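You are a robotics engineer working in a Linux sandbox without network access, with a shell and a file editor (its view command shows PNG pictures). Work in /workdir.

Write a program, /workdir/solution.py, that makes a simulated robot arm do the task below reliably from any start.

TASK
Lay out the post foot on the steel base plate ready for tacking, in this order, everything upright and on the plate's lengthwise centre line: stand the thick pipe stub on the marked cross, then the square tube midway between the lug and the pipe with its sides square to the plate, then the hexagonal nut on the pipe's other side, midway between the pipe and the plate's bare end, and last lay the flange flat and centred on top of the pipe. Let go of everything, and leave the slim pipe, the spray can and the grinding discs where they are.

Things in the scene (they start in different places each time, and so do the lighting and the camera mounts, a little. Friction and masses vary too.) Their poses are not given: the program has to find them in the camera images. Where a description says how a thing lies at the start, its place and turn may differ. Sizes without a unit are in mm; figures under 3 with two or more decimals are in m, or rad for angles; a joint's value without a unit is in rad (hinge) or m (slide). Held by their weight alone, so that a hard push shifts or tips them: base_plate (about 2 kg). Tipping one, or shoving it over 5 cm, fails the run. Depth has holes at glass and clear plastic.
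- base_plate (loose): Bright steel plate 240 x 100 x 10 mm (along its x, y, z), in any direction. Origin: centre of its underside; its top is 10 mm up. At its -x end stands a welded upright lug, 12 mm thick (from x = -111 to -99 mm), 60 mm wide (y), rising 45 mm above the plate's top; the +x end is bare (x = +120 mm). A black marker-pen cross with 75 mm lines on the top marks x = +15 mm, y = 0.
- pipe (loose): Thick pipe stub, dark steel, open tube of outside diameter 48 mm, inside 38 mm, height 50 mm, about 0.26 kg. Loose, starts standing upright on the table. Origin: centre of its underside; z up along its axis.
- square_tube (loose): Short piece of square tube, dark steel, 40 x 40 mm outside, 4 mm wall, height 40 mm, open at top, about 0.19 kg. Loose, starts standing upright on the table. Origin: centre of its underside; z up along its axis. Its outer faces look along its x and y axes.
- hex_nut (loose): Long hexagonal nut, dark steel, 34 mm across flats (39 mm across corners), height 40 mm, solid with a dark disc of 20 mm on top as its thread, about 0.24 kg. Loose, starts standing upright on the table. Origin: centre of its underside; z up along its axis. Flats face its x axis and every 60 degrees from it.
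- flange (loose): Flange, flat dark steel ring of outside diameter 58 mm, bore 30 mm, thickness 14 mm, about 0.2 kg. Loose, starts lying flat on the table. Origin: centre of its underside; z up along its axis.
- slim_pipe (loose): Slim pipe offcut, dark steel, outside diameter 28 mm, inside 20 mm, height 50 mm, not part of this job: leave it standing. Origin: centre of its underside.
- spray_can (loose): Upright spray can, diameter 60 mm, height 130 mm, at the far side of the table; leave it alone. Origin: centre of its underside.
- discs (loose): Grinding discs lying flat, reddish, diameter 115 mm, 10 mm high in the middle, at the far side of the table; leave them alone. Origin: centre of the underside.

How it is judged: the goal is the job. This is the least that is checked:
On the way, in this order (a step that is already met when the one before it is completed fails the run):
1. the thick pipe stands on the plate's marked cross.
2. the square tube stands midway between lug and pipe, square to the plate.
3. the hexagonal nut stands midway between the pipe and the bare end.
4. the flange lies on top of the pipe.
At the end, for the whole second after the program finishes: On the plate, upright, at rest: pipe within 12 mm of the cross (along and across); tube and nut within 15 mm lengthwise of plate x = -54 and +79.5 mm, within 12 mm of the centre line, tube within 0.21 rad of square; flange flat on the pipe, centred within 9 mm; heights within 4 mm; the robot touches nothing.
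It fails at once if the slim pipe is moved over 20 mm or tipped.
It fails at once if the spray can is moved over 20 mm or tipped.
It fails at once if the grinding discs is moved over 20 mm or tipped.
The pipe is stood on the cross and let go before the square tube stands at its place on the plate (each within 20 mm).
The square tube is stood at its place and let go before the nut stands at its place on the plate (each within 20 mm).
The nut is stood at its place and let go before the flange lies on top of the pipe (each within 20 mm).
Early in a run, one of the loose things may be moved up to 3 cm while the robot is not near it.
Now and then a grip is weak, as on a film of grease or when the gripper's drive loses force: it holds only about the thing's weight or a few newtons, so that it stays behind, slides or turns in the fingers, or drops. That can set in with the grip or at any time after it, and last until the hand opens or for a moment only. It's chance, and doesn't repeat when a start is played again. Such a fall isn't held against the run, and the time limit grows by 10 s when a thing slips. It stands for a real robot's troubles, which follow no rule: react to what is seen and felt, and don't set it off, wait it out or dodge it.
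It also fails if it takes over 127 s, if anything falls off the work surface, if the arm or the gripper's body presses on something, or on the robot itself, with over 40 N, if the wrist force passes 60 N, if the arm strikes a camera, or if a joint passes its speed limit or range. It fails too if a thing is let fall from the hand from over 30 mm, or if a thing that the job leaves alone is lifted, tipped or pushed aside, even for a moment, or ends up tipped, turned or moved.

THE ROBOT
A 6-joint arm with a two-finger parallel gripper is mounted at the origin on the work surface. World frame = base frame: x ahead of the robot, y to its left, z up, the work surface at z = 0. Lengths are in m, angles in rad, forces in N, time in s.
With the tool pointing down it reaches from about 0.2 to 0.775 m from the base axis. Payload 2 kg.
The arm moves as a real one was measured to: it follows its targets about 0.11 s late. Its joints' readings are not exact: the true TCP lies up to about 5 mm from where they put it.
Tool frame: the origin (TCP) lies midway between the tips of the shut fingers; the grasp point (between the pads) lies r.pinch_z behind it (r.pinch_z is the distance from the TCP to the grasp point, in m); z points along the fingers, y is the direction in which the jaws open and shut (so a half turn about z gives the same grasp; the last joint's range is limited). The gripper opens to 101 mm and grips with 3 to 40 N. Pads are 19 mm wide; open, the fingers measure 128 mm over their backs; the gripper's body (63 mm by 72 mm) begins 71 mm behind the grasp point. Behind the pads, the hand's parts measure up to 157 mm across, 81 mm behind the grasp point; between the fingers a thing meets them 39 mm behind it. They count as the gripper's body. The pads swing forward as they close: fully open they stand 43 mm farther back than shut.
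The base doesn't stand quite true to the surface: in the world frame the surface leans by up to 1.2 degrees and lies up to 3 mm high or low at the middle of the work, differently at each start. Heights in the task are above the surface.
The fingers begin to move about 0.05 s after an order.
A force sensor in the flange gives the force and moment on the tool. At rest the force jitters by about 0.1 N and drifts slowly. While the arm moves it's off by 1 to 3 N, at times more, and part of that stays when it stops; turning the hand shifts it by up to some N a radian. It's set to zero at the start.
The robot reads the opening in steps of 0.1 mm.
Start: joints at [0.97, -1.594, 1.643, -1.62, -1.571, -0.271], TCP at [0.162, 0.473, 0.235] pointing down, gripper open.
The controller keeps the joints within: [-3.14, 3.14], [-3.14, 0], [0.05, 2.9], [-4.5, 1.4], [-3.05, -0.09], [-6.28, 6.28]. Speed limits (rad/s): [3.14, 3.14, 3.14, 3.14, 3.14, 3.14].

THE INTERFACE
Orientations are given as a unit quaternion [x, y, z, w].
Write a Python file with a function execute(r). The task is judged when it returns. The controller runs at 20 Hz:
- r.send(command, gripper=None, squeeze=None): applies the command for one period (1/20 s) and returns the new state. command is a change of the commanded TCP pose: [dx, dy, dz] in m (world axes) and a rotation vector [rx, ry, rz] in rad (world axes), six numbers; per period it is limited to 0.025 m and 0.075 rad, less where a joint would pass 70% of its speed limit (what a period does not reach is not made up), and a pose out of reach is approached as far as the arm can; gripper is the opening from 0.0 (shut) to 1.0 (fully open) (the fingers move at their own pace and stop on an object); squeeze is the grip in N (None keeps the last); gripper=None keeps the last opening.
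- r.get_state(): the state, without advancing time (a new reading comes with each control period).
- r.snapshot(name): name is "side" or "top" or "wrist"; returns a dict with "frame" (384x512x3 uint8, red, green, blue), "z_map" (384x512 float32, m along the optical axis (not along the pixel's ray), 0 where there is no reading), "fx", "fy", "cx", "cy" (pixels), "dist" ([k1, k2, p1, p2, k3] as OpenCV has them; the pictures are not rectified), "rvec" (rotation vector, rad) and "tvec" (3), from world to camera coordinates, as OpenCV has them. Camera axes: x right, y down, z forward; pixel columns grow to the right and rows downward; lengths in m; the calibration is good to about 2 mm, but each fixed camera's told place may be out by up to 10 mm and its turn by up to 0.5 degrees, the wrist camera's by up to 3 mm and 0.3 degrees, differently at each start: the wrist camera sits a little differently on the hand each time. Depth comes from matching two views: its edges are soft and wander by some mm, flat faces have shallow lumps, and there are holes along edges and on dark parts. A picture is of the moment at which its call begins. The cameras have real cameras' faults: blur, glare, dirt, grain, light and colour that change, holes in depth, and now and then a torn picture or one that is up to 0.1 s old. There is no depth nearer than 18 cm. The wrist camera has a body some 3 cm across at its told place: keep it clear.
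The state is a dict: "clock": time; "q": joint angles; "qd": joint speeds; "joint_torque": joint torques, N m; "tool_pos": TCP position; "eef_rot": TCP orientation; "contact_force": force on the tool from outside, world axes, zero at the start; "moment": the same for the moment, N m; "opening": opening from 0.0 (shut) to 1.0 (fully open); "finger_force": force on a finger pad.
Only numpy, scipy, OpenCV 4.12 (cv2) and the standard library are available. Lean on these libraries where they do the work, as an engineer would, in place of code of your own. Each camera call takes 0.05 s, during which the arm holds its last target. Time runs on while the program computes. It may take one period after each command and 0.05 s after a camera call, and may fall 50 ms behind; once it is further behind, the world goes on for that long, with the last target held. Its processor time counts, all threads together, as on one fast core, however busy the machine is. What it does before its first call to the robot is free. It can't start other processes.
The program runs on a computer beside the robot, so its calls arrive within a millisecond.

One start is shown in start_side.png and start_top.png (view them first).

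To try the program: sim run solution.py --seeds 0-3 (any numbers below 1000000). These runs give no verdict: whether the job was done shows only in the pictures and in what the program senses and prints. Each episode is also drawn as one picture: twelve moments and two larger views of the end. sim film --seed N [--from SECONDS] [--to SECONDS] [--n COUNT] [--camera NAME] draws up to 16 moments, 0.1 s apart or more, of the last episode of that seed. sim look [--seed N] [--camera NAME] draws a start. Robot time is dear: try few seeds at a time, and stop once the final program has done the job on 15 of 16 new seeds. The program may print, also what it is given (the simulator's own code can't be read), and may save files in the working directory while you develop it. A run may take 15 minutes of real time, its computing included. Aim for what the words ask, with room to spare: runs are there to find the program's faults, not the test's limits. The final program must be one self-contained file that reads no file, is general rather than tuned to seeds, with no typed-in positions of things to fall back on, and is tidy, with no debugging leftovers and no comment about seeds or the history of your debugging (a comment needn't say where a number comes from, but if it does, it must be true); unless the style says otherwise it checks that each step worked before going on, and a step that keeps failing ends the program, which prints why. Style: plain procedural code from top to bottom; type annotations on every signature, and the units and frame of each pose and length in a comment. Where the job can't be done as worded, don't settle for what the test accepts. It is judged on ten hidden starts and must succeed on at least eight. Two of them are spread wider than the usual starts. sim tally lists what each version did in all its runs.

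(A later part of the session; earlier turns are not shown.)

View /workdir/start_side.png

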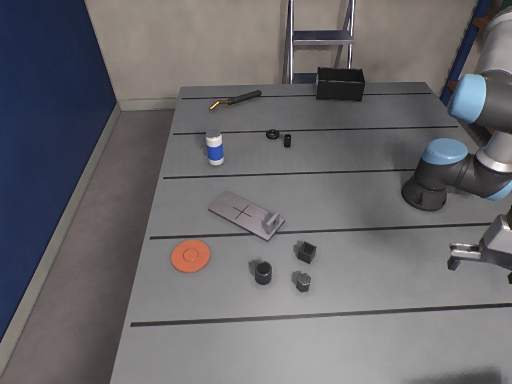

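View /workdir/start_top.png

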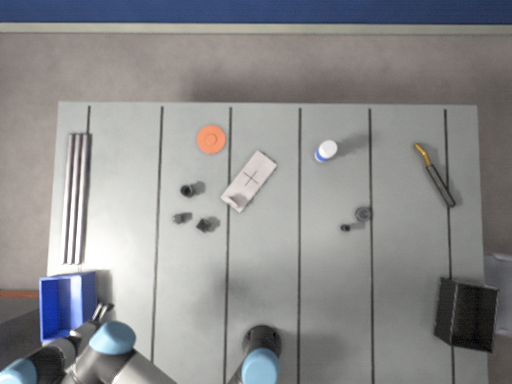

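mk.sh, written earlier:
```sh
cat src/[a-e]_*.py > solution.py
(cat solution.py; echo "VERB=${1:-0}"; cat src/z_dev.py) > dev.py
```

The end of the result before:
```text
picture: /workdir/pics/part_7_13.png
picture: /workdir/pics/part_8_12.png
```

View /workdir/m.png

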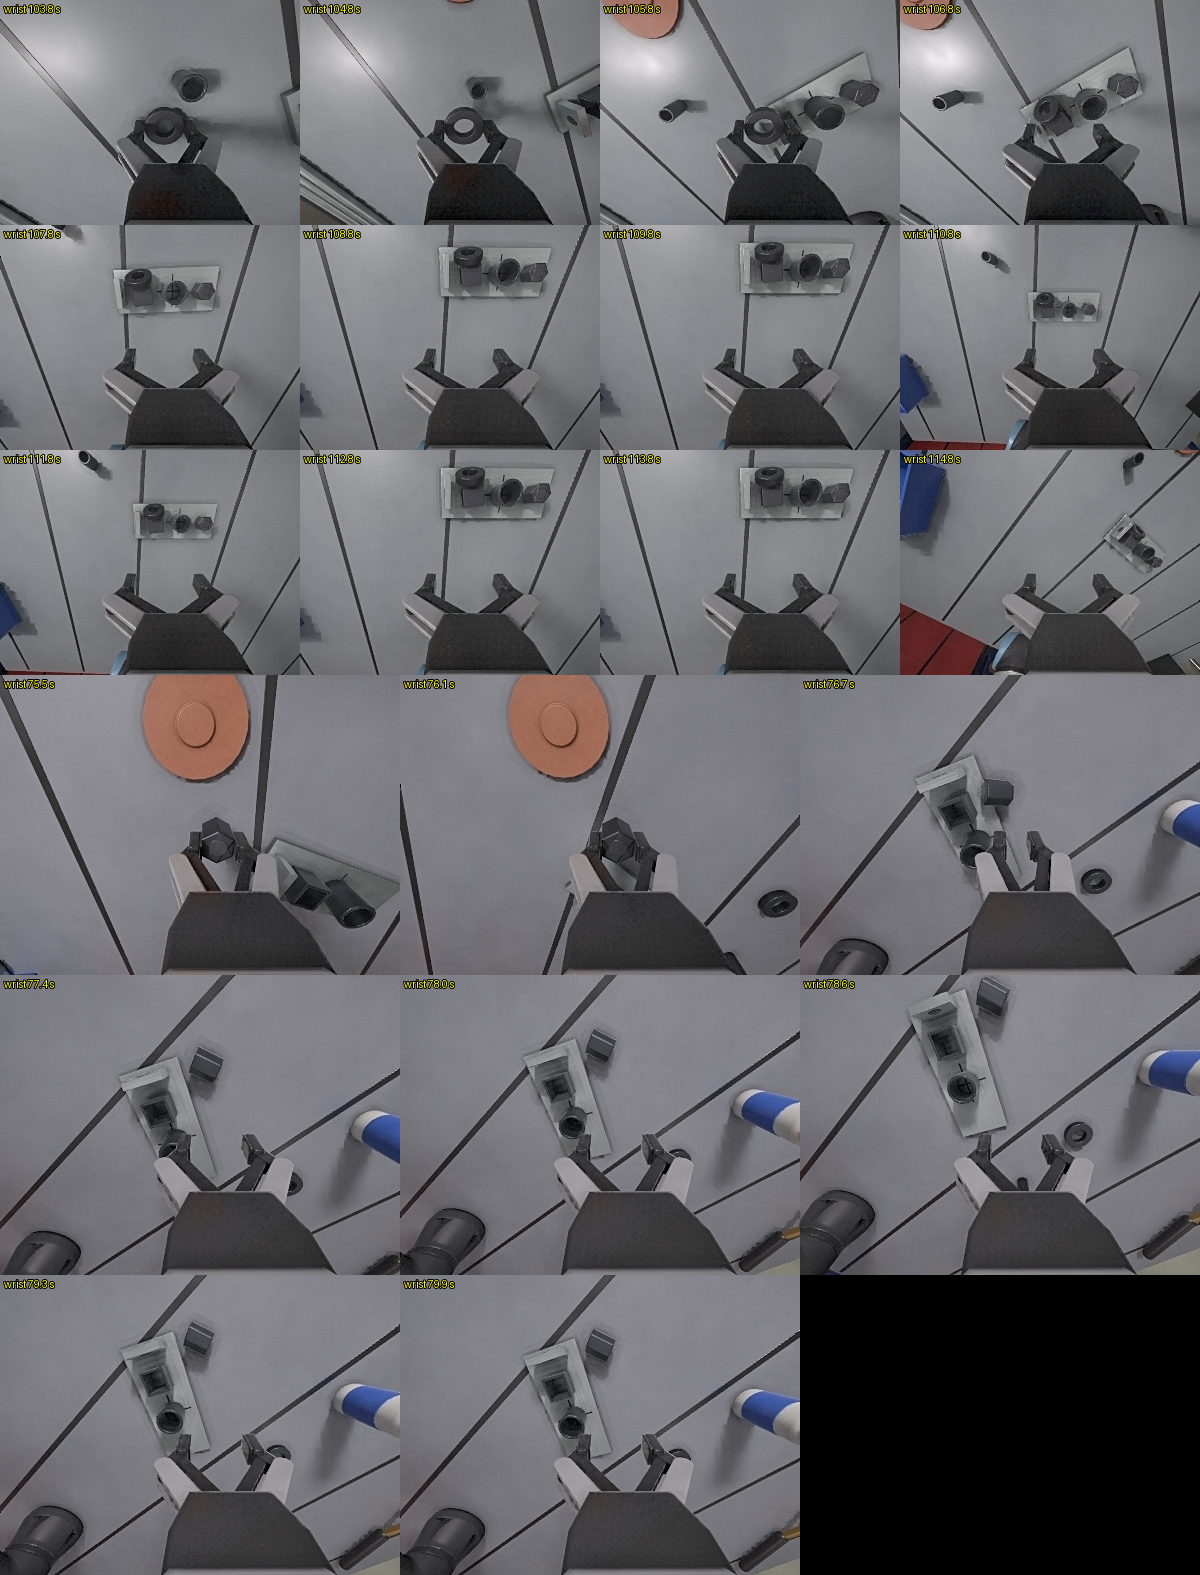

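```bash
cd /workdir; cat > p7.py <<'E'
from ed import *
rep('a_head','from scipy.ndimage import maximum_filter1d, uniform_filter1d\n','from scipy.ndimage import gaussian_filter1d, maximum_filter1d, uniform_filter1d\nfrom scipy.sparse import coo_array\nfrom scipy.sparse.csgraph import dijkstra\n')
rep('a_head','''# Carrying within `radius` (m) of anything over `height` (m) costs up to `weight` times the distance.
HAZARDS = ((0.005, 0.04, 3.0), (0.013, 0.06, 8.0), (0.025, 0.08, 15.0), (0.085, 0.12, 200.0))''',
'''# (height in m, radius in m, weight): carrying within the radius of anything over the height costs extra.
HAZARDS = ((0.005, 0.05, 2.0), (0.013, 0.06, 6.0), (0.025, 0.10, 30.0), (0.085, 0.13, 200.0))''')
rep('a_head','(275, 400)','(276, 400)')
fn('b_motion','arc','''
def arc(start: np.ndarray, goal: np.ndarray) -> np.ndarray:
    """Points (m, world) of a way round the base from start to goal (m, world)."""
    radius, angle, z = np.linspace([np.hypot(*start[:2]), bearing(start), start[2]],
                                   [np.hypot(*goal[:2]), bearing(goal), goal[2]], 60).T
    return np.column_stack([radius * np.cos(angle), radius * np.sin(angle), z])
''')
fn('b_motion','plan_way','''
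def pace(rig: dict, route: np.ndarray, yaw: float, speed: float) -> tuple[np.ndarray, np.ndarray]:
    """TCP points (m, world) and hand yaws (rad, world), one per period, to run smoothly along a route.

    route: points in m, world; yaw: the hand's at the end, in rad, world; speed: top speed in m/s.
    """
    along = np.append(0, np.cumsum(np.linalg.norm(np.diff(route, axis=0), axis=1)))  # m
    length, turn = along[-1], yaw - rig["yaw"]
    seconds = max(1.5 * length / speed, np.sqrt(6 * length / ACCELERATION), 1.5 * abs(turn) / TURN_SPEED, PERIOD)
    t = np.linspace(0, 1, int(np.ceil(seconds / PERIOD)) + 1)[1:]
    shares = t * t * (3 - 2 * t)
    points = np.column_stack([np.interp(shares * length, along, axis) for axis in route.T])
    return points, rig["yaw"] + shares * turn
''')
rep('b_motion','*plan_way(rig, goal, yaw, TRAVEL_SPEED, (0.0, 0.0))','*pace(rig, arc(rig["pos"], goal), yaw, TRAVEL_SPEED)')
fn('d_plan','clearest_bulge','''
def clearest_route(rig: dict, start: np.ndarray, goal: np.ndarray) -> np.ndarray:
    """Points [x, y] (m, world) of a smooth route from start to goal (m, world) that keeps away from things.

    A part may slip at any time, so it should not pass above anything it could knock over.
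    """
    cost = np.ones(MAP_CELLS)
    for height, radius, weight in HAZARDS:
        distance = cv2.distanceTransform((rig["map"] <= height).astype(np.uint8), cv2.DIST_L2, 5) * MAP_CELL
        cost += weight * np.clip(1 - distance / radius, 0, 1) ** 2
    cost = cost[::2, ::2]
    centres = (2 * np.indices(cost.shape).reshape(2, -1).T + 0.5) * MAP_CELL + MAP_CORNER  # m, world
    radii = np.linalg.norm(centres, axis=1)
    costs = cost.ravel() + 2000 * np.abs(radii - np.clip(radii, *EASY_REACH))

    nodes = np.arange(cost.size).reshape(cost.shape)
    neighbours = [(nodes[1:], nodes[:-1]), (nodes[:, 1:], nodes[:, :-1]),
                  (nodes[1:, 1:], nodes[:-1, :-1]), (nodes[1:, :-1], nodes[:-1, 1:])]
    a, b = np.hstack([[one.ravel(), other.ravel()] for one, other in neighbours])
    weights = (costs[a] + costs[b]) * np.linalg.norm(centres[a] - centres[b], axis=1)
    first, last = (int(np.argmin(np.linalg.norm(centres - end[:2], axis=1))) for end in (start, goal))
    _, towards_last = dijkstra(coo_array((weights, (a, b)), shape=(cost.size, cost.size)), directed=False,
                               indices=last, return_predecessors=True)
    path = [first]
    while path[-1] != last:
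        path.append(towards_last[path[-1]])

    # Mirroring the route about its ends keeps them in place while its corners are rounded.
    route = np.vstack([start[:2], centres[path[1:-1]], goal[:2]])
    padded = np.pad(route, ((12, 12), (0, 0)), mode="reflect", reflect_type="odd")
    return gaussian_filter1d(padded, 3.0, axis=0)[12:-12]
''')
rep('e_task','''    way, yaws = plan_way(rig, seat, yaw, CARRY_SPEED, clearest_bulge(rig, rig["pos"], seat))
    way[:, 2] = [tcp_z(rig, view, name, pos, height) for pos, height in zip(way, carry_heights(rig, name, way, yaws))]
''','''    way, yaws = pace(rig, clearest_route(rig, rig["pos"], seat), yaw, CARRY_SPEED)
    heights = carry_heights(rig, name, way, yaws)
    way = np.column_stack([way, [tcp_z(rig, view, name, pos, height) for pos, height in zip(way, heights)]])
''')
rep('e_task','''            if looks_like_another(view, name, base, pose, score):
''','''            if base < -HEIGHT_TOLERANCE or looks_like_another(view, name, base, pose, score):
''')
rep('e_task','room < -0.002','room < -MAP_CELL')
rep('c_vision','''    update_map(rig, view, nearby''','''    # Slanted views leave tails behind tall things; straight below the camera this view has the last word.
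    paint_map(rig, view["eye"], 0.04, 0.0)
    update_map(rig, view, nearby''')
rep('c_vision','def capture','''def paint_map(rig: dict, xy: np.ndarray, radius: float, height: float) -> None:
    """Set the obstacle map to a height (m) within a radius (m) of xy (m, world)."""
    row, column = ((xy[:2] - MAP_CORNER) // MAP_CELL).astype(int).tolist()
    cv2.circle(rig["map"], (column, row), round(radius / MAP_CELL), height, cv2.FILLED)


def capture''')
rep('e_task','''    cv2.circle(rig["map"], tuple(((pose[:2] - MAP_CORNER) // MAP_CELL).astype(int)[::-1].tolist()),
               int((part_radius(name) + 0.012) / MAP_CELL), found["base"], cv2.FILLED)
''','''    paint_map(rig, pose, part_radius(name) + 0.010, found["base"])
''')
rep('z_dev','pickle.dump((p.shots,p.log)','pickle.dump((p.shots[:1]+p.shots[2::2],p.log)')
E
python3 p7.py; sh mk.sh 0; cat > t6.py <<'E'
import pickle,time
from solution import *
ims=[]
for i in (5,6,7,8,9,10,16,17):
    sh,log=pickle.load(open(f'd/r{i}.pkl','rb'))
    rig=dict(map=np.zeros(MAP_CELLS,np.float32))
    v=make_view(sh[0],np.zeros(3)); update_map(rig,v,(v['height']>.08)&(v['height']<.16))
    held=np.array([l['finger_force']>14 and l['opening']<.7 for l in log]); e=np.flatnonzero(np.diff(held.astype(int)))
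    k=1;P=[]
    for n,a,b in zip(JOB,e[::2],e[1::2]):
        while sh[k]['state']['clock']<log[a]['clock']:
            p=sh[k];k+=1;v=make_view(p,np.zeros(3)); paint_map(rig,v['eye'],.04,0.); update_map(rig,v,(np.linalg.norm(v['points'][...,:2]-v['eye'][:2],axis=2)<.28)&(v['points'][...,2]<p['state']['tool_pos'][2]-.01))
        if n=='pipe': m0=rig['map'].copy()
        paint_map(rig,log[a]['tool_pos'],part_radius(n)+.01,0.); rig['yaw']=hand_yaw(log[a]); t=time.process_time()
        w,y=pace(rig,clearest_route(rig,log[a]['tool_pos'],log[b]['tool_pos']),rig['yaw']+wrapped(hand_yaw(log[b])-rig['yaw']),.3); h=carry_heights(rig,n,w,y)
        print(i,n,len(w),round(h.max(),3),round(np.linalg.norm(np.diff(w,2,axis=0),axis=1).max()*400,1),round(time.process_time()-t,3),np.linalg.norm(w[-1]-log[b]['tool_pos'][:2]).round(5));P+=list(zip(w,h))
    im=cv2.resize(cv2.applyColorMap((np.clip(np.maximum(m0,rig['map'])/.1,0,1)*255).astype(np.uint8),cv2.COLORMAP_TURBO),None,fx=2,fy=2,interpolation=0)
    for w,h in P:
        c=(w-MAP_CORNER)/MAP_CELL*2; cv2.circle(im,(int(c[1]),int(c[0])),1,(255,255,255) if h<.047 else (255,0,255),-1)
    ims.append(im[::-1,::-1][40:400,100:700])
cv2.imwrite('m.png',np.vstack([np.hstack(ims[i:i+2]) for i in (0,2,4,6)]))
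E
python3 t6.py
```

View /workdir/m.png

```text
5 pipe 36 0.045 1.0 0.03 0.0
5 tube 36 0.068 1.3 0.027 0.0
5 nut 55 0.055 1.6 0.034 0.0
5 flange 34 0.079 1.5 0.026 0.0
6 pipe 34 0.044 1.2 0.027 0.0
6 tube 49 0.063 1.7 0.029 0.0
6 nut 60 0.042 1.0 0.031 0.0
6 flange 30 0.078 2.1 0.029 0.0
7 pipe 63 0.044 1.0 0.031 0.0
7 tube 48 0.042 1.5 0.03 0.0
7 nut 39 0.042 1.4 0.029 0.0
7 flange 36 0.079 1.5 0.027 0.0
8 pipe 42 0.045 1.1 0.027 0.0
8 tube 86 0.069 1.1 0.031 0.0
8 nut 40 0.043 0.9 0.022 0.0
8 flange 105 0.079 1.1 0.037 0.0
9 pipe 35 0.044 1.0 0.027 0.0
9 tube 69 0.042 1.2 0.033 0.0
9 nut 28 0.053 1.3 0.024 0.0
9 flange 86 0.079 1.1 0.037 0.0
10 pipe 46 0.044 1.1 0.033 0.0
10 tube 36 0.046 1.6 0.028 0.0
10 nut 122 0.042 1.1 0.042 0.0
10 flange 42 0.079 1.2 0.027 0.0
16 pipe 26 0.045 0.8 0.024 0.0
16 tube 39 0.042 1.1 0.026 0.0
16 nut 34 0.042 0.5 0.023 0.0
16 flange 69 0.079 1.2 0.033 0.0
17 pipe 30 0.044 0.7 0.024 0.0
17 tube 50 0.042 1.5 0.029 0.0
17 nut 58 0.042 1.3 0.031 0.0
17 flange 43 0.078 0.9 0.026 0.0
```

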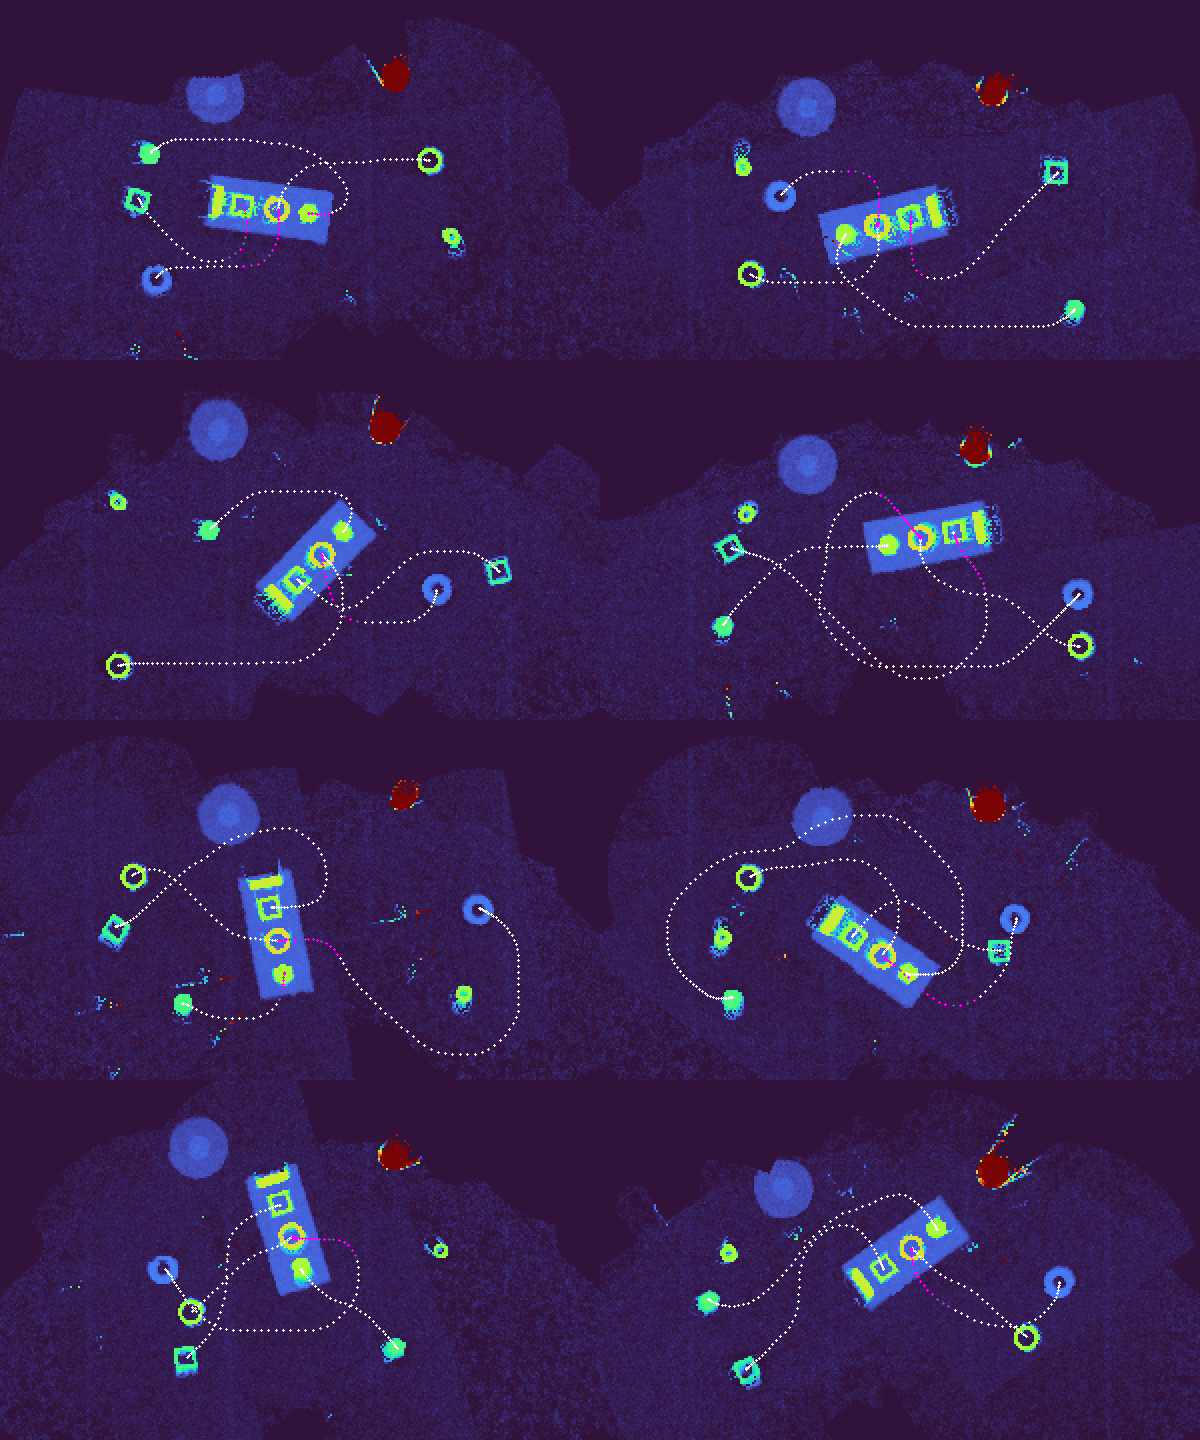

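```bash
cd /workdir; cat > p8.py <<'E'
from ed import *
rep('c_vision','''    nearby = np.linalg.norm(view["points"][..., :2] - view["eye"][:2], axis=2) < 0.28
    below_fingers = view["points"][..., 2] < rig["pos"][2] - 0.010
    # Slanted views leave tails behind tall things; straight below the camera this view has the last word.
    paint_map(rig, view["eye"], 0.04, 0.0)
    update_map(rig, view, nearby & below_fingers)
''','''    update_map(rig, view, trusted_pixels(view, rig["pos"][2]))
''')
rep('c_vision','def update_map','''def trusted_pixels(view: dict, hand_z: float) -> np.ndarray:
    """Pixels of a wrist view fit for the obstacle map, taken with the TCP at hand_z (m, world).

    Left out are far pixels, the hand and its fringe, and the smear between an edge and what lies behind it.
    """
    offsets = view["points"] - view["eye"]
    scene = view["points"][..., 2] < hand_z - 0.010
    _, labels = cv2.connectedComponents((~scene).astype(np.uint8))
    hand = cv2.dilate((labels == labels[-1, labels.shape[1] // 2]).astype(np.uint8), np.ones((15, 15))) > 0
    smooth = np.hypot(*np.gradient(view["height"])) < 0.005  # m per pixel
    return scene & smooth & ~hand & (np.linalg.norm(offsets[..., :2], axis=2) < 0.28)


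def update_map''')
E
python3 p8.py; sh mk.sh 0; sed -i "s/paint_map(rig,v\['eye'\],.04,0.); update_map(rig,v,.*/update_map(rig,v,trusted_pixels(v,p['state']['tool_pos'][2]))/" t6.py; python3 t6.py | awk '{printf "%s %s %s %s; ",$1,$2,$3,$4}'
```

View /workdir/m.png

```text
5 pipe 36 0.045; 5 tube 36 0.042; 5 nut 53 0.042; 5 flange 35 0.079; 6 pipe 34 0.044; 6 tube 47 0.042; 6 nut 57 0.042; 6 flange 30 0.078; 7 pipe 63 0.044; 7 tube 47 0.042; 7 nut 39 0.042; 7 flange 26 0.079; 8 pipe 42 0.045; 8 tube 60 0.042; 8 nut 39 0.043; 8 flange 42 0.079; 9 pipe 34 0.044; 9 tube 32 0.042; 9 nut 27 0.042; 9 flange 43 0.079; 10 pipe 44 0.044; 10 tube 36 0.042; 10 nut 49 0.042; 10 flange 30 0.079; 16 pipe 26 0.045; 16 tube 40 0.042; 16 nut 34 0.042; 16 flange 28 0.079; 17 pipe 30 0.044; 17 tube 50 0.042; 17 nut 71 0.042; 17 flange 38 0.078;
```

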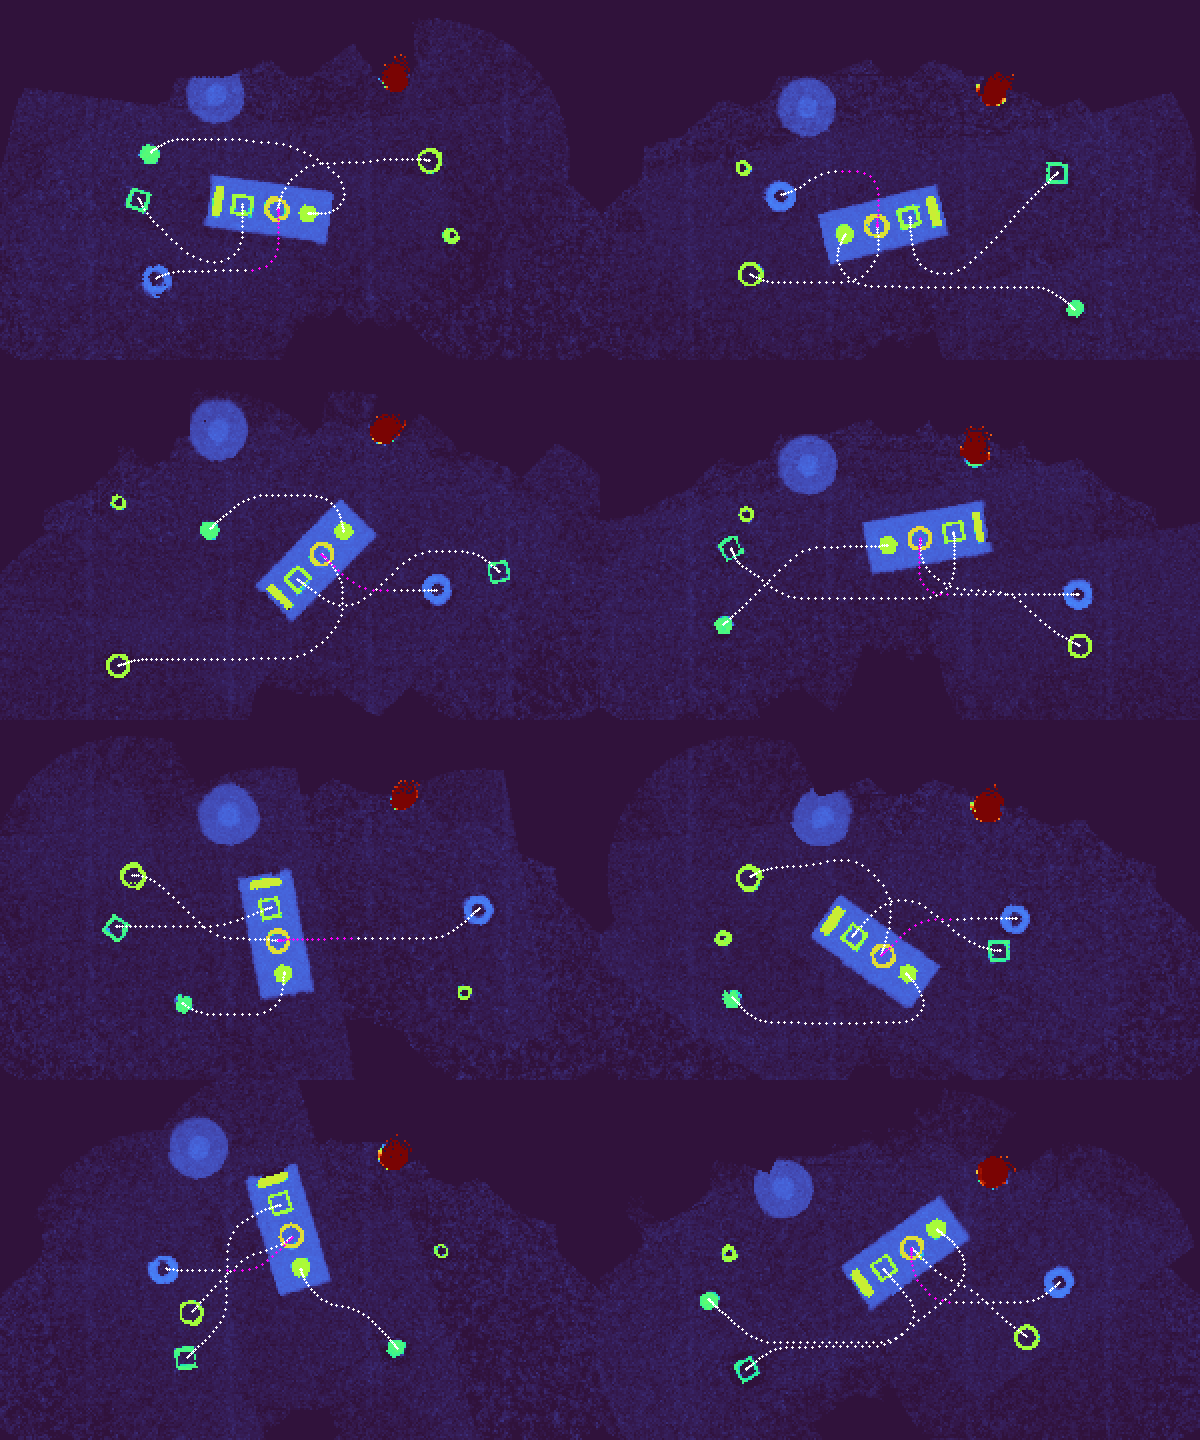

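```bash
cd /workdir; cat > p9.py <<'E'
from ed import *
rep('e_task','''    rise(rig, way[0, 2])
''','''    rise(rig, way[0, 2])
    wait(rig, 0.15)  # the arm lags: finish the lift, so that a part left behind is not dragged
''')
rep('e_task','''        # The spray can stands beyond most wrist views, so tall things are first mapped from above.
        overview = make_view(r.snapshot("top"), np.zeros(3))
        update_map(rig, overview, (overview["height"] > 0.08) & (overview["height"] < 0.16))
''','''        map_from_above(rig)
''')
rep('c_vision','def capture','''def map_from_above(rig: dict) -> None:
    """Map with the top camera what the survey may miss: tall things, and things near the robot's base."""
    view = make_view(rig["robot"].snapshot("top"), np.zeros(3))
    near_base = np.linalg.norm(view["points"][..., :2], axis=2) < 0.38
    update_map(rig, view, (view["height"] > np.where(near_base, 0.025, 0.08)) & (view["height"] < 0.16))


def capture''')
E
python3 p9.py; sh mk.sh 0; cat solution.py; awk 'length>120' solution.py
```

```text
"""Lay out a post foot (pipe, square tube, nut, flange) on its base plate.

Everything is found in the wrist camera's depth picture, by matching the outline of a
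thing's top face against a slice through the scene at the height of that face.

Units are m, rad, N and s throughout. Frames:
  world  the robot's base frame; "height" is measured from the table, which leans in it.
  plate  origin under the plate's centre, x from the lug towards the bare end.
  hand   origin at the TCP, z up, x towards the wrist camera, y along the jaws' travel.
A "pose" is [x, y, yaw] in the world frame unless a comment names another frame.
"""
from typing import Any

import cv2
import numpy as np
from scipy.ndimage import gaussian_filter1d, maximum_filter1d, uniform_filter1d
from scipy.sparse import coo_array
from scipy.sparse.csgraph import dijkstra
from scipy.spatial.transform import Rotation

# Top faces. width (across flats or diameter), length, bore and height are in m;
# sides is 0 for a round outline; turn is the yaw after which the outline repeats, in rad.
SHAPES = {
    "pipe": dict(width=0.048, bore=0.038, height=0.050, sides=0, turn=0.0),
    "tube": dict(width=0.040, bore=0.032, height=0.040, sides=4, turn=np.pi / 2),
    "nut": dict(width=0.034, bore=0.0, height=0.040, sides=6, turn=np.pi / 3),
    "flange": dict(width=0.058, bore=0.030, height=0.014, sides=0, turn=0.0),
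    "slim pipe": dict(width=0.028, bore=0.020, height=0.050, sides=0, turn=0.0),
    "plate": dict(width=0.100, length=0.240, bore=0.0, height=0.010, sides=4, turn=np.pi),
}
BORDER = 0.008        # m, strip beside a top face that must not be at the face's height
FAIR_SCORE = 0.25     # least match score worth a closer look
GOOD_SCORE = 0.40     # least match score at which a close look confirms a thing
LEANING = 0.005       # m, nominal base of a part that leans on the plate's edge
LUG_X = -0.105        # m, plate frame

# Per part. x: its place on the centre line (m, plate frame); base: height of its underside
# there (m); tips: how far above its underside the fingertips hold it (m).
JOB = {
    "pipe": dict(x=0.015, base=0.010, tips=0.025),
    "tube": dict(x=-0.054, base=0.010, tips=0.017),
    "nut": dict(x=0.0795, base=0.010, tips=0.017),
    "flange": dict(x=0.015, base=0.060, tips=0.003),
}
PLACE_TOLERANCE = 0.005  # m, plate frame; a part farther off is picked up again
SQUARE_TOLERANCE = 0.09  # rad, tube against plate
HEIGHT_TOLERANCE = 0.003  # m
TILT_TOLERANCE = 0.08    # rad, top face against table
ATTEMPTS = 4             # per part

PERIOD = 0.05            # s
TRAVEL_SPEED = 0.42      # m/s
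CARRY_SPEED = 0.30       # m/s
TURN_SPEED = 1.4         # rad/s
ACCELERATION = 1.5       # m/s^2
FULL_OPENING = 0.101     # m
SQUEEZE = 20.0           # N
JAW_GAP = 0.011          # m, between each open pad and the part
CAMERA_XY = np.array([0.095, 0.018])  # m, hand frame, nominal
EASY_REACH = (0.26, 0.74)  # m, TCP from the base axis
SURVEY_Z = 0.28          # m, TCP, world
SURVEY_LEAD = 0.075      # m, hand frame x: the camera is this far ahead of the middle of a survey view
LOOK_Z = 0.155           # m, TCP, world; the fingers clear the spray can
CARRY_HEIGHT = 0.030     # m, underside of a carried part; kept low, as parts tumble when they fall far
ROOM = 0.010             # m, kept between the loaded hand and whatever it passes
BUMP_FORCE = 15.0        # N, upward push that stops a carry
# (height in m, radius in m, weight): carrying within the radius of anything over the height costs extra.
HAZARDS = ((0.005, 0.05, 2.0), (0.013, 0.06, 6.0), (0.025, 0.10, 30.0), (0.085, 0.13, 200.0))
MAP_CELL = 0.004         # m, obstacle map
MAP_CORNER = np.array([-0.1, -0.8])  # m, world
MAP_CELLS = (276, 400)   # along world x and y


# ---------------------------------------------------------------- geometry

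def turned(xy: np.ndarray, yaw: float) -> np.ndarray:
    """Points xy (m, last axis) turned by yaw (rad) about the origin of their frame."""
    c, s = np.cos(yaw), np.sin(yaw)
    return np.asarray(xy) @ np.array([[c, s], [-s, c]])


def wrapped(angle: float, period: float = 2 * np.pi) -> float:
    """The angle (rad) reduced to within half a period of zero."""
    return (angle + period / 2) % period - period / 2


def bearing(xy: np.ndarray) -> float:
    """Direction (rad, world) of xy (m, world) from the robot's base."""
    return float(np.arctan2(xy[1], xy[0]))


def arc(start: np.ndarray, goal: np.ndarray) -> np.ndarray:
    """Points (m, world) of a way round the base from start to goal (m, world)."""
    radius, angle, z = np.linspace([np.hypot(*start[:2]), bearing(start), start[2]],
                                   [np.hypot(*goal[:2]), bearing(goal), goal[2]], 60).T
    return np.column_stack([radius * np.cos(angle), radius * np.sin(angle), z])


def part_radius(name: str) -> float:
    """Distance (m) from a part's axis to its farthest corner."""
    shape = SHAPES[name]
    return shape["width"] / 2 / (np.cos(np.pi / shape["sides"]) if shape["sides"] else 1.0)


def grip_depth(name: str) -> float:
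    """How far (m) the fingers reach down a part, which is also how far it can slide before it falls."""
    return SHAPES[name]["height"] - JOB[name]["tips"]


def tip_rise(opening: float) -> float:
    """How far (m) the fingertips stand above the TCP at an opening (m).

    The pads ride on a swinging link, sized here to give the stated 43 mm when fully open.
    """
    link, shut = 0.055, 0.0032  # m; its length, and its sideways reach when shut
    return float(np.sqrt(link ** 2 - shut ** 2) - np.sqrt(link ** 2 - (shut + opening / 2) ** 2))


# ---------------------------------------------------------------- moving

def step(rig: dict, pos: np.ndarray, yaw: float) -> dict:
    """Command the TCP to pos (m, world) and the hand to yaw (rad, world) for one period."""
    state = rig["robot"].send([*(pos - rig["pos"]), 0.0, 0.0, yaw - rig["yaw"]])
    rig["pos"], rig["yaw"] = np.array(pos), yaw
    return state


def wait(rig: dict, seconds: float) -> np.ndarray:
    """Hold still; returns the mean force on the tool (N, world) over the last three periods."""
    states = [step(rig, rig["pos"], rig["yaw"]) for _ in range(round(seconds / PERIOD))]
    return np.mean([state["contact_force"] for state in states[-3:]], axis=0)


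def is_lost(state: dict, name: str) -> bool:
    """Whether the fingers have shut past the width of the part they held."""
    return state["opening"] * FULL_OPENING < SHAPES[name]["width"] - 0.005


def pace(rig: dict, route: np.ndarray, yaw: float, speed: float) -> tuple[np.ndarray, np.ndarray]:
    """TCP points (m, world) and hand yaws (rad, world), one per period, to run smoothly along a route.

    route: points in m, world; yaw: the hand's at the end, in rad, world; speed: top speed in m/s.
    """
    along = np.append(0, np.cumsum(np.linalg.norm(np.diff(route, axis=0), axis=1)))  # m
    length, turn = along[-1], yaw - rig["yaw"]
    seconds = max(1.5 * length / speed, np.sqrt(6 * length / ACCELERATION), 1.5 * abs(turn) / TURN_SPEED, PERIOD)
    t = np.linspace(0, 1, int(np.ceil(seconds / PERIOD)) + 1)[1:]
    shares = t * t * (3 - 2 * t)
    points = np.column_stack([np.interp(shares * length, along, axis) for axis in route.T])
    return points, rig["yaw"] + shares * turn


def follow(rig: dict, points: np.ndarray, yaws: np.ndarray, holding: str = "") -> bool:
    """Run through TCP points (m, world) and hand yaws (rad, world), one per period.

    If `holding` names a part, stops and returns False as soon as that part has left the
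    fingers or come down on something.
    """
    for pos, yaw in zip(points, yaws):
        state = step(rig, pos, yaw)
        if holding and (is_lost(state, holding) or state["contact_force"][2] - rig["free_force"] > BUMP_FORCE):
            step(rig, np.array(state["tool_pos"]), yaw)
            return False
    return True


def move(rig: dict, goal: np.ndarray, yaw: float, holding: str = "") -> bool:
    """Move the TCP to goal (m, world) and the hand to yaw (rad, world); holding as for follow."""
    return follow(rig, *pace(rig, arc(rig["pos"], goal), yaw, TRAVEL_SPEED), holding)


def hand_yaw(state: dict) -> float:
    """The hand's yaw (rad, world) in a robot state."""
    return bearing(Rotation.from_quat(state["eef_rot"]).apply([1, 0, 0]))


def settle(rig: dict) -> np.ndarray:
    """Come to rest, making up any motion the controller has cut short; returns the force as wait does."""
    goal, yaw = rig["pos"], rig["yaw"]
    force = wait(rig, 0.3)
    state = rig["robot"].get_state()
    yaw_error = wrapped(hand_yaw(state) - yaw)
    if np.linalg.norm(state["tool_pos"] - goal) > 0.0015 or abs(yaw_error) > 0.015:
        rig["pos"], rig["yaw"] = np.array(state["tool_pos"]), yaw + yaw_error
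        move(rig, goal, yaw)
        force = wait(rig, 0.3)
    return force


def rise(rig: dict, z: float) -> None:
    """Move the TCP straight up to z (m, world) if it is lower."""
    if rig["pos"][2] < z:
        move(rig, np.array([*rig["pos"][:2], z]), rig["yaw"])


def feel_down(rig: dict, slow_z: float, floor_z: float, holding: str = "") -> bool:
    """Lower the TCP, creeping below slow_z, until it meets something or reaches floor_z (m, world).

    Returns whether it met something. A push felt at speed may be sensor error, so it is
    tried again at a creep. Stops early if the part named by `holding` is lost.
    """
    rest = settle(rig)[2]
    speed = 0.0  # m/s
    while rig["pos"][2] > floor_z + 1e-6:
        speed = min(speed + 0.02, 0.04, 0.008 + 6.0 * max(rig["pos"][2] - slow_z, 0.0))
        z = max(rig["pos"][2] - speed * PERIOD, floor_z)
        state = step(rig, np.array([*rig["pos"][:2], z]), rig["yaw"])
        if state["contact_force"][2] - rest > 4.0:
            felt_z = state["tool_pos"][2]
            if felt_z <= slow_z:
                step(rig, np.array([*rig["pos"][:2], felt_z]), rig["yaw"])
                return True
            slow_z = felt_z + 0.002
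            step(rig, np.array([*rig["pos"][:2], slow_z]), rig["yaw"])
            rest = wait(rig, 0.35)[2]
        if holding and is_lost(state, holding):
            break
    return False


def order_jaws(rig: dict, opening: float) -> None:
    """Start the fingers towards an opening (m)."""
    rig["robot"].send(np.zeros(6), gripper=opening / FULL_OPENING, squeeze=SQUEEZE)


def set_jaws(rig: dict, opening: float) -> float:
    """Move the fingers towards an opening (m); returns the opening (m) at which they stop."""
    order_jaws(rig, opening)
    readings = []
    while len(readings) < 4 or (np.ptp(readings[-3:]) > 0.0003 and len(readings) < 40):
        readings.append(step(rig, rig["pos"], rig["yaw"])["opening"] * FULL_OPENING)
    return readings[-1]


# ---------------------------------------------------------------- seeing

def fit_plane(points: np.ndarray, bands: tuple[float, ...]) -> np.ndarray:
    """[a, b, c] of z = a x + b y + c through points (m), dropping those beyond each band (m) in turn."""
    basis = np.column_stack([points[:, :2], np.ones(len(points))])
    plane = np.linalg.lstsq(basis, points[:, 2], rcond=None)[0]
    for band in bands:
        close = np.abs(points[:, 2] - basis @ plane) < band
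        plane = np.linalg.lstsq(basis[close], points[close, 2], rcond=None)[0]
    return plane


def make_view(shot: dict, shift: np.ndarray) -> dict:
    """Turn a wrist snapshot into heights above the table.

    shift: correction to the camera's told place, [x, y, z] in m, world frame.
    The view holds "eye" (camera place, m, world), "rot" (world to camera), "lens" (pixels),
    "points" (m, world, per pixel), "table" ([a, b, c] of z = a x + b y + c, m, world) and
    "height" (m above the table, per pixel, NaN where there is no reading).
    """
    rot = Rotation.from_rotvec(np.ravel(shot["rvec"])).as_matrix()
    eye = shift - rot.T @ np.ravel(shot["tvec"])
    lens = np.array([[shot["fx"], 0, shot["cx"]], [0, shot["fy"], shot["cy"]], [0, 0, 1]])
    depth = np.where(shot["z_map"] > 0, shot["z_map"], np.nan)
    rows, cols = np.indices(depth.shape)
    rays = np.dstack([cols, rows, np.ones(depth.shape)]) @ (np.linalg.inv(lens).T @ rot)
    points = eye + rays * depth[..., None]

    sample = points[::4, ::4].reshape(-1, 3)
    sample = sample[np.abs(sample[:, 2]) < 0.04]
    if len(sample) < 500:
        raise RuntimeError("the wrist camera does not see the table")
    table = fit_plane(sample, (0.012, 0.006, 0.004, 0.003, 0.002))
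    height = points[..., 2] - points[..., :2] @ table[:2] - table[2]
    return dict(eye=eye, rot=rot, lens=lens, points=points, table=table,
                height=height.astype(np.float32))


def table_z(view: dict, xy: np.ndarray) -> float:
    """World z of the table at xy (m, world)."""
    return float(view["table"] @ [xy[0], xy[1], 1.0])


def slice_heights(view: dict, level: float, centre: np.ndarray, half: int, cell: float) -> np.ndarray:
    """Heights (m) seen through a square grid lying `level` m above the table.

    The grid has 2 * half + 1 cells of `cell` m a side around centre (m, world);
    its columns run along world x and its rows along world y.
    """
    a, b, _ = view["table"]
    corner = centre[:2] - half * cell
    origin = np.array([*corner, table_z(view, corner) + level]) - view["eye"]
    to_pixel = view["lens"] @ view["rot"] @ np.column_stack(
        [[cell, 0, a * cell], [0, cell, b * cell], origin])
    return cv2.warpPerspective(view["height"], to_pixel, (2 * half + 1, 2 * half + 1),
                               flags=cv2.INTER_NEAREST | cv2.WARP_INVERSE_MAP, borderValue=np.nan)


def outline_template(shape: dict, yaw: float, half: int, cell: float) -> np.ndarray:
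    """Weights summing to +1/2 on a top face turned by yaw (rad, world) and -1/2 beside it.

    The grid has 2 * half + 1 cells of `cell` m a side.
    """
    y, x = np.mgrid[-half:half + 1, -half:half + 1].astype(np.float32) * cell
    if shape["sides"]:
        normals = yaw + np.arange(shape["sides"] // 2) * 2 * np.pi / shape["sides"]
        spans = [np.abs(x * float(np.cos(n)) + y * float(np.sin(n))) for n in normals]
        spans[0] -= (shape.get("length", shape["width"]) - shape["width"]) / 2
        radius = np.max(spans, axis=0)
    else:
        radius = np.hypot(x, y)
    solid = np.clip((shape["width"] / 2 - radius) / cell + 0.5, 0, 1)
    bore = np.clip((shape["bore"] / 2 - radius) / cell + 0.5, 0, 1) * (shape["bore"] > 0)
    face = solid - bore
    beside = (1 - face) * (radius < shape["width"] / 2 + BORDER) * (radius > shape["bore"] / 2 - BORDER)
    if "length" in shape and cell <= 0.002:
        # A fine fit weighs the plate's edge alone, so that a hidden end cannot draw it lengthwise.
        face *= radius > shape["width"] / 2 - BORDER
    return (face / face.sum() - beside / beside.sum()).astype(np.float32) / 2


def match(view: dict, name: str, base: float, centre: np.ndarray, reach: float,
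          yaws: np.ndarray, cell: float) -> tuple[np.ndarray, float]:
< truncated lines 318-495 >
... headroom)
    for i, (pos, yaw) in enumerate(zip(way, yaws)):
        near = np.all(np.abs(points - pos[:2]) < 0.14, axis=1)
        local = turned(points[near] - pos[:2], -yaw)  # m, hand frame
        passes = [(np.linalg.norm(local, axis=1) - part_radius(name), headroom)]
        passes += [(box_distance(local, *box), ROOM - underside) for *box, underside in boxes]
        needed[i] = max(needed[i], *(heights[near][gap < ROOM].max(initial=0.0) + extra for gap, extra in passes))
    # Widening each rise by more than it is then smoothed keeps the result above what is needed.
    return uniform_filter1d(maximum_filter1d(needed, 13, mode="nearest"), 9, mode="nearest")


def clearest_route(rig: dict, start: np.ndarray, goal: np.ndarray) -> np.ndarray:
    """Points [x, y] (m, world) of a smooth route from start to goal (m, world) that keeps away from things.

    A part may slip at any time, so it should not pass above anything it could knock over.
    """
    cost = np.ones(MAP_CELLS)
    for height, radius, weight in HAZARDS:
        distance = cv2.distanceTransform((rig["map"] <= height).astype(np.uint8), cv2.DIST_L2, 5) * MAP_CELL
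        cost += weight * np.clip(1 - distance / radius, 0, 1) ** 2
    cost = cost[::2, ::2]
    centres = (2 * np.indices(cost.shape).reshape(2, -1).T + 0.5) * MAP_CELL + MAP_CORNER  # m, world
    radii = np.linalg.norm(centres, axis=1)
    costs = cost.ravel() + 2000 * np.abs(radii - np.clip(radii, *EASY_REACH))

    nodes = np.arange(cost.size).reshape(cost.shape)
    neighbours = [(nodes[1:], nodes[:-1]), (nodes[:, 1:], nodes[:, :-1]),
                  (nodes[1:, 1:], nodes[:-1, :-1]), (nodes[1:, :-1], nodes[:-1, 1:])]
    a, b = np.hstack([[one.ravel(), other.ravel()] for one, other in neighbours])
    weights = (costs[a] + costs[b]) * np.linalg.norm(centres[a] - centres[b], axis=1)
    first, last = (int(np.argmin(np.linalg.norm(centres - end[:2], axis=1))) for end in (start, goal))
    _, towards_last = dijkstra(coo_array((weights, (a, b)), shape=(cost.size, cost.size)), directed=False,
                               indices=last, return_predecessors=True)
    path = [first]
    while path[-1] != last:
        path.append(towards_last[path[-1]])

    # Mirroring the route about its ends keeps them in place while its corners are rounded.
    route = np.vstack([start[:2], centres[path[1:-1]], goal[:2]])
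    padded = np.pad(route, ((12, 12), (0, 0)), mode="reflect", reflect_type="odd")
    return gaussian_filter1d(padded, 3.0, axis=0)[12:-12]


# ---------------------------------------------------------------- finding things

def look_at(rig: dict, xy: np.ndarray, yaws: list[float] | None = None, z: float = LOOK_Z) -> dict:
    """View xy (m, world) from straight above, with the TCP at z (m, world).

    Of yaws (rad, world; any by default) takes the nearest that keeps the TCP well within reach.
    """
    yaws = yaws or [rig["yaw"], *(bearing(xy) + np.radians(np.arange(-120, 121, 15)))]
    radii = np.array([np.hypot(*(xy[:2] - turned(CAMERA_XY, yaw))) for yaw in yaws])
    strain = np.abs(radii - np.clip(radii, *EASY_REACH))
    yaw = yaws[int(np.argmin(100 * strain + np.abs(np.array(yaws) - rig["yaw"])))]
    tcp = xy[:2] - turned(CAMERA_XY, yaw)  # m, world
    tcp *= np.clip(np.hypot(*tcp), *EASY_REACH) / np.hypot(*tcp)
    rise(rig, LOOK_Z)
    move(rig, np.array([*tcp, z]), yaw)
    return capture(rig)


def survey(rig: dict, radius: float) -> list[dict]:
    """Views from a sweep of the camera across the table at a radius (m) from the base."""
    angles = np.linspace(-0.76, 0.76, 5) * (-1 if rig["pos"][1] > 0 else 1)  # rad, world
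    return [look_at(rig, turned([radius, 0], angle), [angle], SURVEY_Z) for angle in angles]


def is_by_plate(rig: dict, xy: np.ndarray, margin: float) -> bool:
    """Whether xy (m, world) is within margin (m) of the plate, once the plate has been found."""
    if rig["plate"] is None:
        return False
    local = turned(xy[:2] - rig["plate"][:2], -rig["plate"][2])  # m, plate frame
    return bool(np.all(np.abs(local) < np.array([SHAPES["plate"]["length"], SHAPES["plate"]["width"]]) / 2 + margin))


def spot(rig: dict, view: dict, name: str, xy: np.ndarray, reach: float) -> tuple[np.ndarray, float, float]:
    """Pose, score and nominal base (m) of the best match for a thing within reach (m) of xy (m, world)."""
    fits = [(*locate(view, name, 0.0, xy, reach), 0.0)]
    if name in JOB and is_by_plate(rig, xy, reach):
        raised = [(*locate(view, name, base, xy, reach), base)
                  for base in sorted({LEANING, SHAPES["plate"]["height"], JOB[name]["base"]})]
        fits += [fit for fit in raised if is_by_plate(rig, fit[0], part_radius(name))]
    return max(fits, key=lambda fit: fit[1])


def confirm_part(rig: dict, name: str, xy: np.ndarray) -> dict | None:
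    """Look closely for a part near xy (m, world).

    Returns its "pose", "base" (m above the table), "tilt" (rad) and the "view", or None.
    """
    for _ in range(3):
        # With the hand across the plate, both its ends are in the picture.
        yaws = hand_yaws(xy, rig["plate"][2] + np.pi / 2, np.pi) if is_by_plate(rig, xy, 0.0) else None
        view = look_at(rig, xy, yaws)
        pose, score, base = spot(rig, view, name, xy, 0.09)
        if score < FAIR_SCORE:
            return None
        if score >= GOOD_SCORE and np.linalg.norm(pose[:2] - xy) < 0.02:
            base, tilt = measure_top(view, name, base, pose)
            if base < -HEIGHT_TOLERANCE or looks_like_another(view, name, base, pose, score):
                return None
            return dict(pose=pose, base=base, tilt=tilt, view=view)
        xy = pose[:2]
    return None


def confirm_plate(rig: dict, xy: np.ndarray) -> dict | None:
    """Look at the whole plate near xy (m, world); returns its "pose" and the "view", or None."""
    view = look_at(rig, xy + turned([0.05, 0], bearing(xy)), [bearing(xy)], LOOK_Z + 0.06)
    pose, score = locate(view, "plate", 0.0, xy, 0.09)
    return dict(pose=facing_bare_end(view, pose), view=view) if score >= GOOD_SCORE else None


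def find(rig: dict, name: str, last_seen: np.ndarray | None = None) -> dict:
    """Find a thing: a part first at and around where it was last seen (m, world), then anywhere.

    The result is that of confirm_part or confirm_plate.
    """
    views = rig["survey"]
    if last_seen is not None:
        if found := confirm_part(rig, name, last_seen[:2]):
            return found
        views = [look_at(rig, last_seen[:2] + turned([SURVEY_LEAD, 0], rig["yaw"]), [rig["yaw"]], SURVEY_Z)]
    for radius in (None, 0.54, 0.70):  # m; the first round uses the views at hand
        if radius:
            views = survey(rig, radius)
        guesses = [spot(rig, view, name, view["eye"][:2] - turned([SURVEY_LEAD, 0], view["yaw"]), 0.22)
                   for view in views]
        tried = []
        for pose, score, _ in sorted(guesses, key=lambda guess: -guess[1]):
            xy = pose[:2]
            untried = all(np.linalg.norm(xy - earlier) > 0.03 for earlier in tried)
            if score > FAIR_SCORE and untried and 0.2 < np.hypot(*xy) < 0.8:
                tried.append(xy)
                if found := (confirm_plate(rig, xy) if name == "plate" else confirm_part(rig, name, xy)):
                    return found
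    raise RuntimeError(f"the {name} cannot be found upright anywhere")


def follow_plate(rig: dict, view: dict) -> bool:
    """Update the plate's pose from a view; returns whether the plate was seen well enough."""
    pose, score = refine(view, "plate", 0.0, rig["plate"], 0.045)
    if score >= GOOD_SCORE:
        rig["plate"], rig["plate_view"] = pose, view
    return score >= GOOD_SCORE


def calibrate_camera(rig: dict, name: str, xy: np.ndarray) -> None:
    """Measure the camera's sideways mounting error from two opposite looks at a part at xy (m, world)."""
    yaws = sorted(bearing(xy) + np.array([-np.pi / 2, np.pi / 2]), key=lambda yaw: abs(yaw - rig["yaw"]))
    for _ in range(2):
        (first, score_1), (second, score_2) = [locate(look_at(rig, xy, [yaw]), name, 0.0, xy, 0.04) for yaw in yaws]
        fix = turned((first - second)[:2] / 2, -yaws[1])  # m, hand frame
        if min(score_1, score_2) > GOOD_SCORE and np.linalg.norm(fix) < 0.009:
            rig["camera_fix"] = fix
            return
        xy, yaws = second[:2], yaws[::-1]
    raise RuntimeError("opposite looks at one part disagree, so the camera cannot be trusted")


# ---------------------------------------------------------------- handling parts

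def tcp_z(rig: dict, view: dict, name: str, xy: np.ndarray, base: float) -> float:
    """World z (m) of the TCP holding a part at xy (m, world), its underside `base` m above the table."""
    return table_z(view, xy) + rig["z_fix"] + base + JOB[name]["tips"] - tip_rise(SHAPES[name]["width"])


def place_of(rig: dict, name: str) -> np.ndarray:
    """Where a part belongs (m, world); the flange goes where the pipe really stands."""
    spot = rig["pipe_spot"] if name == "flange" else [JOB[name]["x"], 0.0]  # m, plate frame
    return rig["plate"][:2] + turned(spot, rig["plate"][2])


def pick(rig: dict, name: str, found: dict) -> bool:
    """Grip a part (found as by confirm_part) and take it off the obstacle map; returns whether it is held."""
    shape, pose, view = SHAPES[name], found["pose"], found["view"]
    opening = shape["width"] + 2 * JAW_GAP
    yaws = hand_yaws(pose, pose[2] + np.pi / 2, shape["turn"] or np.pi / 12)
    yaw, room = roomiest_yaw(rig, name, pose, found["base"], yaws)
    if room < -MAP_CELL:
        raise RuntimeError(f"there is no room for the fingers round the {name}")
    grip_z = tcp_z(rig, view, name, pose, found["base"])
    order_jaws(rig, opening)
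    move(rig, np.array([*pose[:2], LOOK_Z]), yaw)
    move(rig, np.array([*pose[:2], grip_z + grip_depth(name) + 0.003]), yaw)

    if name == "flange":
        # Too thin to trust the camera's height: feel for what it lies on with the open fingertips.
        drop = tip_rise(opening) - tip_rise(shape["width"]) + JOB[name]["tips"]
        if feel_down(rig, grip_z - drop + 0.005, grip_z - drop - 0.005):
            if rig["pos"][2] > grip_z - drop + 0.008:
                return False
            touched_z = rig["pos"][2] + drop
            if found["base"] < HEIGHT_TOLERANCE:
                rig["z_fix"] += touched_z - grip_z
            grip_z = touched_z
        move(rig, np.array([*pose[:2], grip_z]), yaw)
    elif feel_down(rig, grip_z, grip_z):
        return False
    rig["free_force"] = wait(rig, 0.15)[2]
    if abs(set_jaws(rig, shape["width"] - 0.010) - shape["width"]) > 0.004:
        return False
    paint_map(rig, pose, part_radius(name) + 0.010, found["base"])
    return True


def place(rig: dict, name: str) -> bool:
    """Carry the held part to its place and set it down; returns False, at once, if it is lost."""
    base, xy, view = JOB[name]["base"], place_of(rig, name), rig["plate_view"]
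    yaws = hand_yaws(xy, rig["plate"][2], np.pi / 2 if name == "tube" else np.pi / 6)
    yaw, _ = roomiest_yaw(rig, name, xy, base, yaws)
    seat = np.array([*xy, tcp_z(rig, view, name, xy, base)])  # m, world
    way, yaws = pace(rig, clearest_route(rig, rig["pos"], seat), yaw, CARRY_SPEED)
    heights = carry_heights(rig, name, way, yaws)
    way = np.column_stack([way, [tcp_z(rig, view, name, pos, height) for pos, height in zip(way, heights)]])
    rise(rig, way[0, 2])
    wait(rig, 0.15)  # the arm lags: finish the lift, so that a part left behind is not dragged
    return (follow(rig, way, yaws, name)
            and move(rig, seat + [0, 0, grip_depth(name) + 0.005], yaw, name)
            and feel_down(rig, seat[2] + 0.002, seat[2] - 0.006, name))


def let_go(rig: dict, name: str) -> None:
    """Open the fingers and lift the hand clear."""
    set_jaws(rig, SHAPES[name]["width"] + 2 * JAW_GAP)
    rise(rig, LOOK_Z)


def is_in_place(rig: dict, name: str, found: dict) -> bool:
    """Whether a part (found as by confirm_part) stands where it belongs, judged against the plate in the same view."""
    seated = abs(found["base"] - JOB[name]["base"]) < HEIGHT_TOLERANCE and found["tilt"] < TILT_TOLERANCE
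    if not (seated and follow_plate(rig, found["view"])):
        return False
    pose, plate = found["pose"], rig["plate"]
    error = turned(pose[:2] - place_of(rig, name), -plate[2])  # m, plate frame
    skew = wrapped(pose[2] - plate[2], np.pi / 2) if name == "tube" else 0.0  # rad
    print(f"{name}: {1000 * error[0]:+.1f} mm along, {1000 * error[1]:+.1f} mm across, {skew:+.2f} rad")
    if name == "pipe":
        rig["pipe_spot"] = turned(pose[:2] - plate[:2], -plate[2])
    return np.abs(error).max() < PLACE_TOLERANCE and abs(skew) < SQUARE_TOLERANCE


def lay_part(rig: dict, name: str, last_seen: np.ndarray | None) -> None:
    """See that a part, last seen at a point (m, world) if at all, is in its place, bringing it there if not."""
    found, attempts = find(rig, name, last_seen), 0
    while not is_in_place(rig, name, found):
        if attempts == ATTEMPTS:
            raise RuntimeError(f"the {name} is not in its place after {ATTEMPTS} attempts")
        attempts += 1
        if not pick(rig, name, found):
            print(f"{name}: not gripped")
        elif not place(rig, name):
            print(f"{name}: lost on the way, or not felt to land")
        let_go(rig, name)
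        found = find(rig, name, rig["pos"])


def execute(r: Any) -> None:
    """Do the job with robot r, or print why it stopped."""
    state = r.get_state()
    rig = dict(
        robot=r,
        pos=np.array(state["tool_pos"]),  # m, world: the commanded TCP
        yaw=hand_yaw(state),  # rad, world: the commanded hand
        camera_fix=np.zeros(2),  # m, hand frame: added to the wrist camera's told place
        z_fix=0.0,  # m, world: added to the TCP heights that the camera gives
        free_force=0.0,  # N, world z: the force reading with the hand open and free
        plate=None,  # pose
        map=np.zeros(MAP_CELLS, np.float32),  # m above the table: the highest thing in each cell
    )
    try:
        map_from_above(rig)
        rig["survey"] = survey(rig, 0.63)
        pipe = find(rig, "pipe")["pose"]
        calibrate_camera(rig, "pipe", pipe[:2])
        plate = find(rig, "plate")
        rig["plate"], rig["plate_view"] = plate["pose"], plate["view"]
        laid = []
        for name in JOB:
            lay_part(rig, name, pipe if name == "pipe" else None)
            # Parts laid earlier may have been knocked; the flange hides the pipe but vouches for it.
            for earlier in laid:
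                if (name, earlier) != ("flange", "pipe"):
                    lay_part(rig, earlier, place_of(rig, earlier))
            laid.append(name)
        print(f"done at {r.get_state()['clock']:.1f} s")
    except RuntimeError as reason:
        print(f"stopped: {reason}")
```

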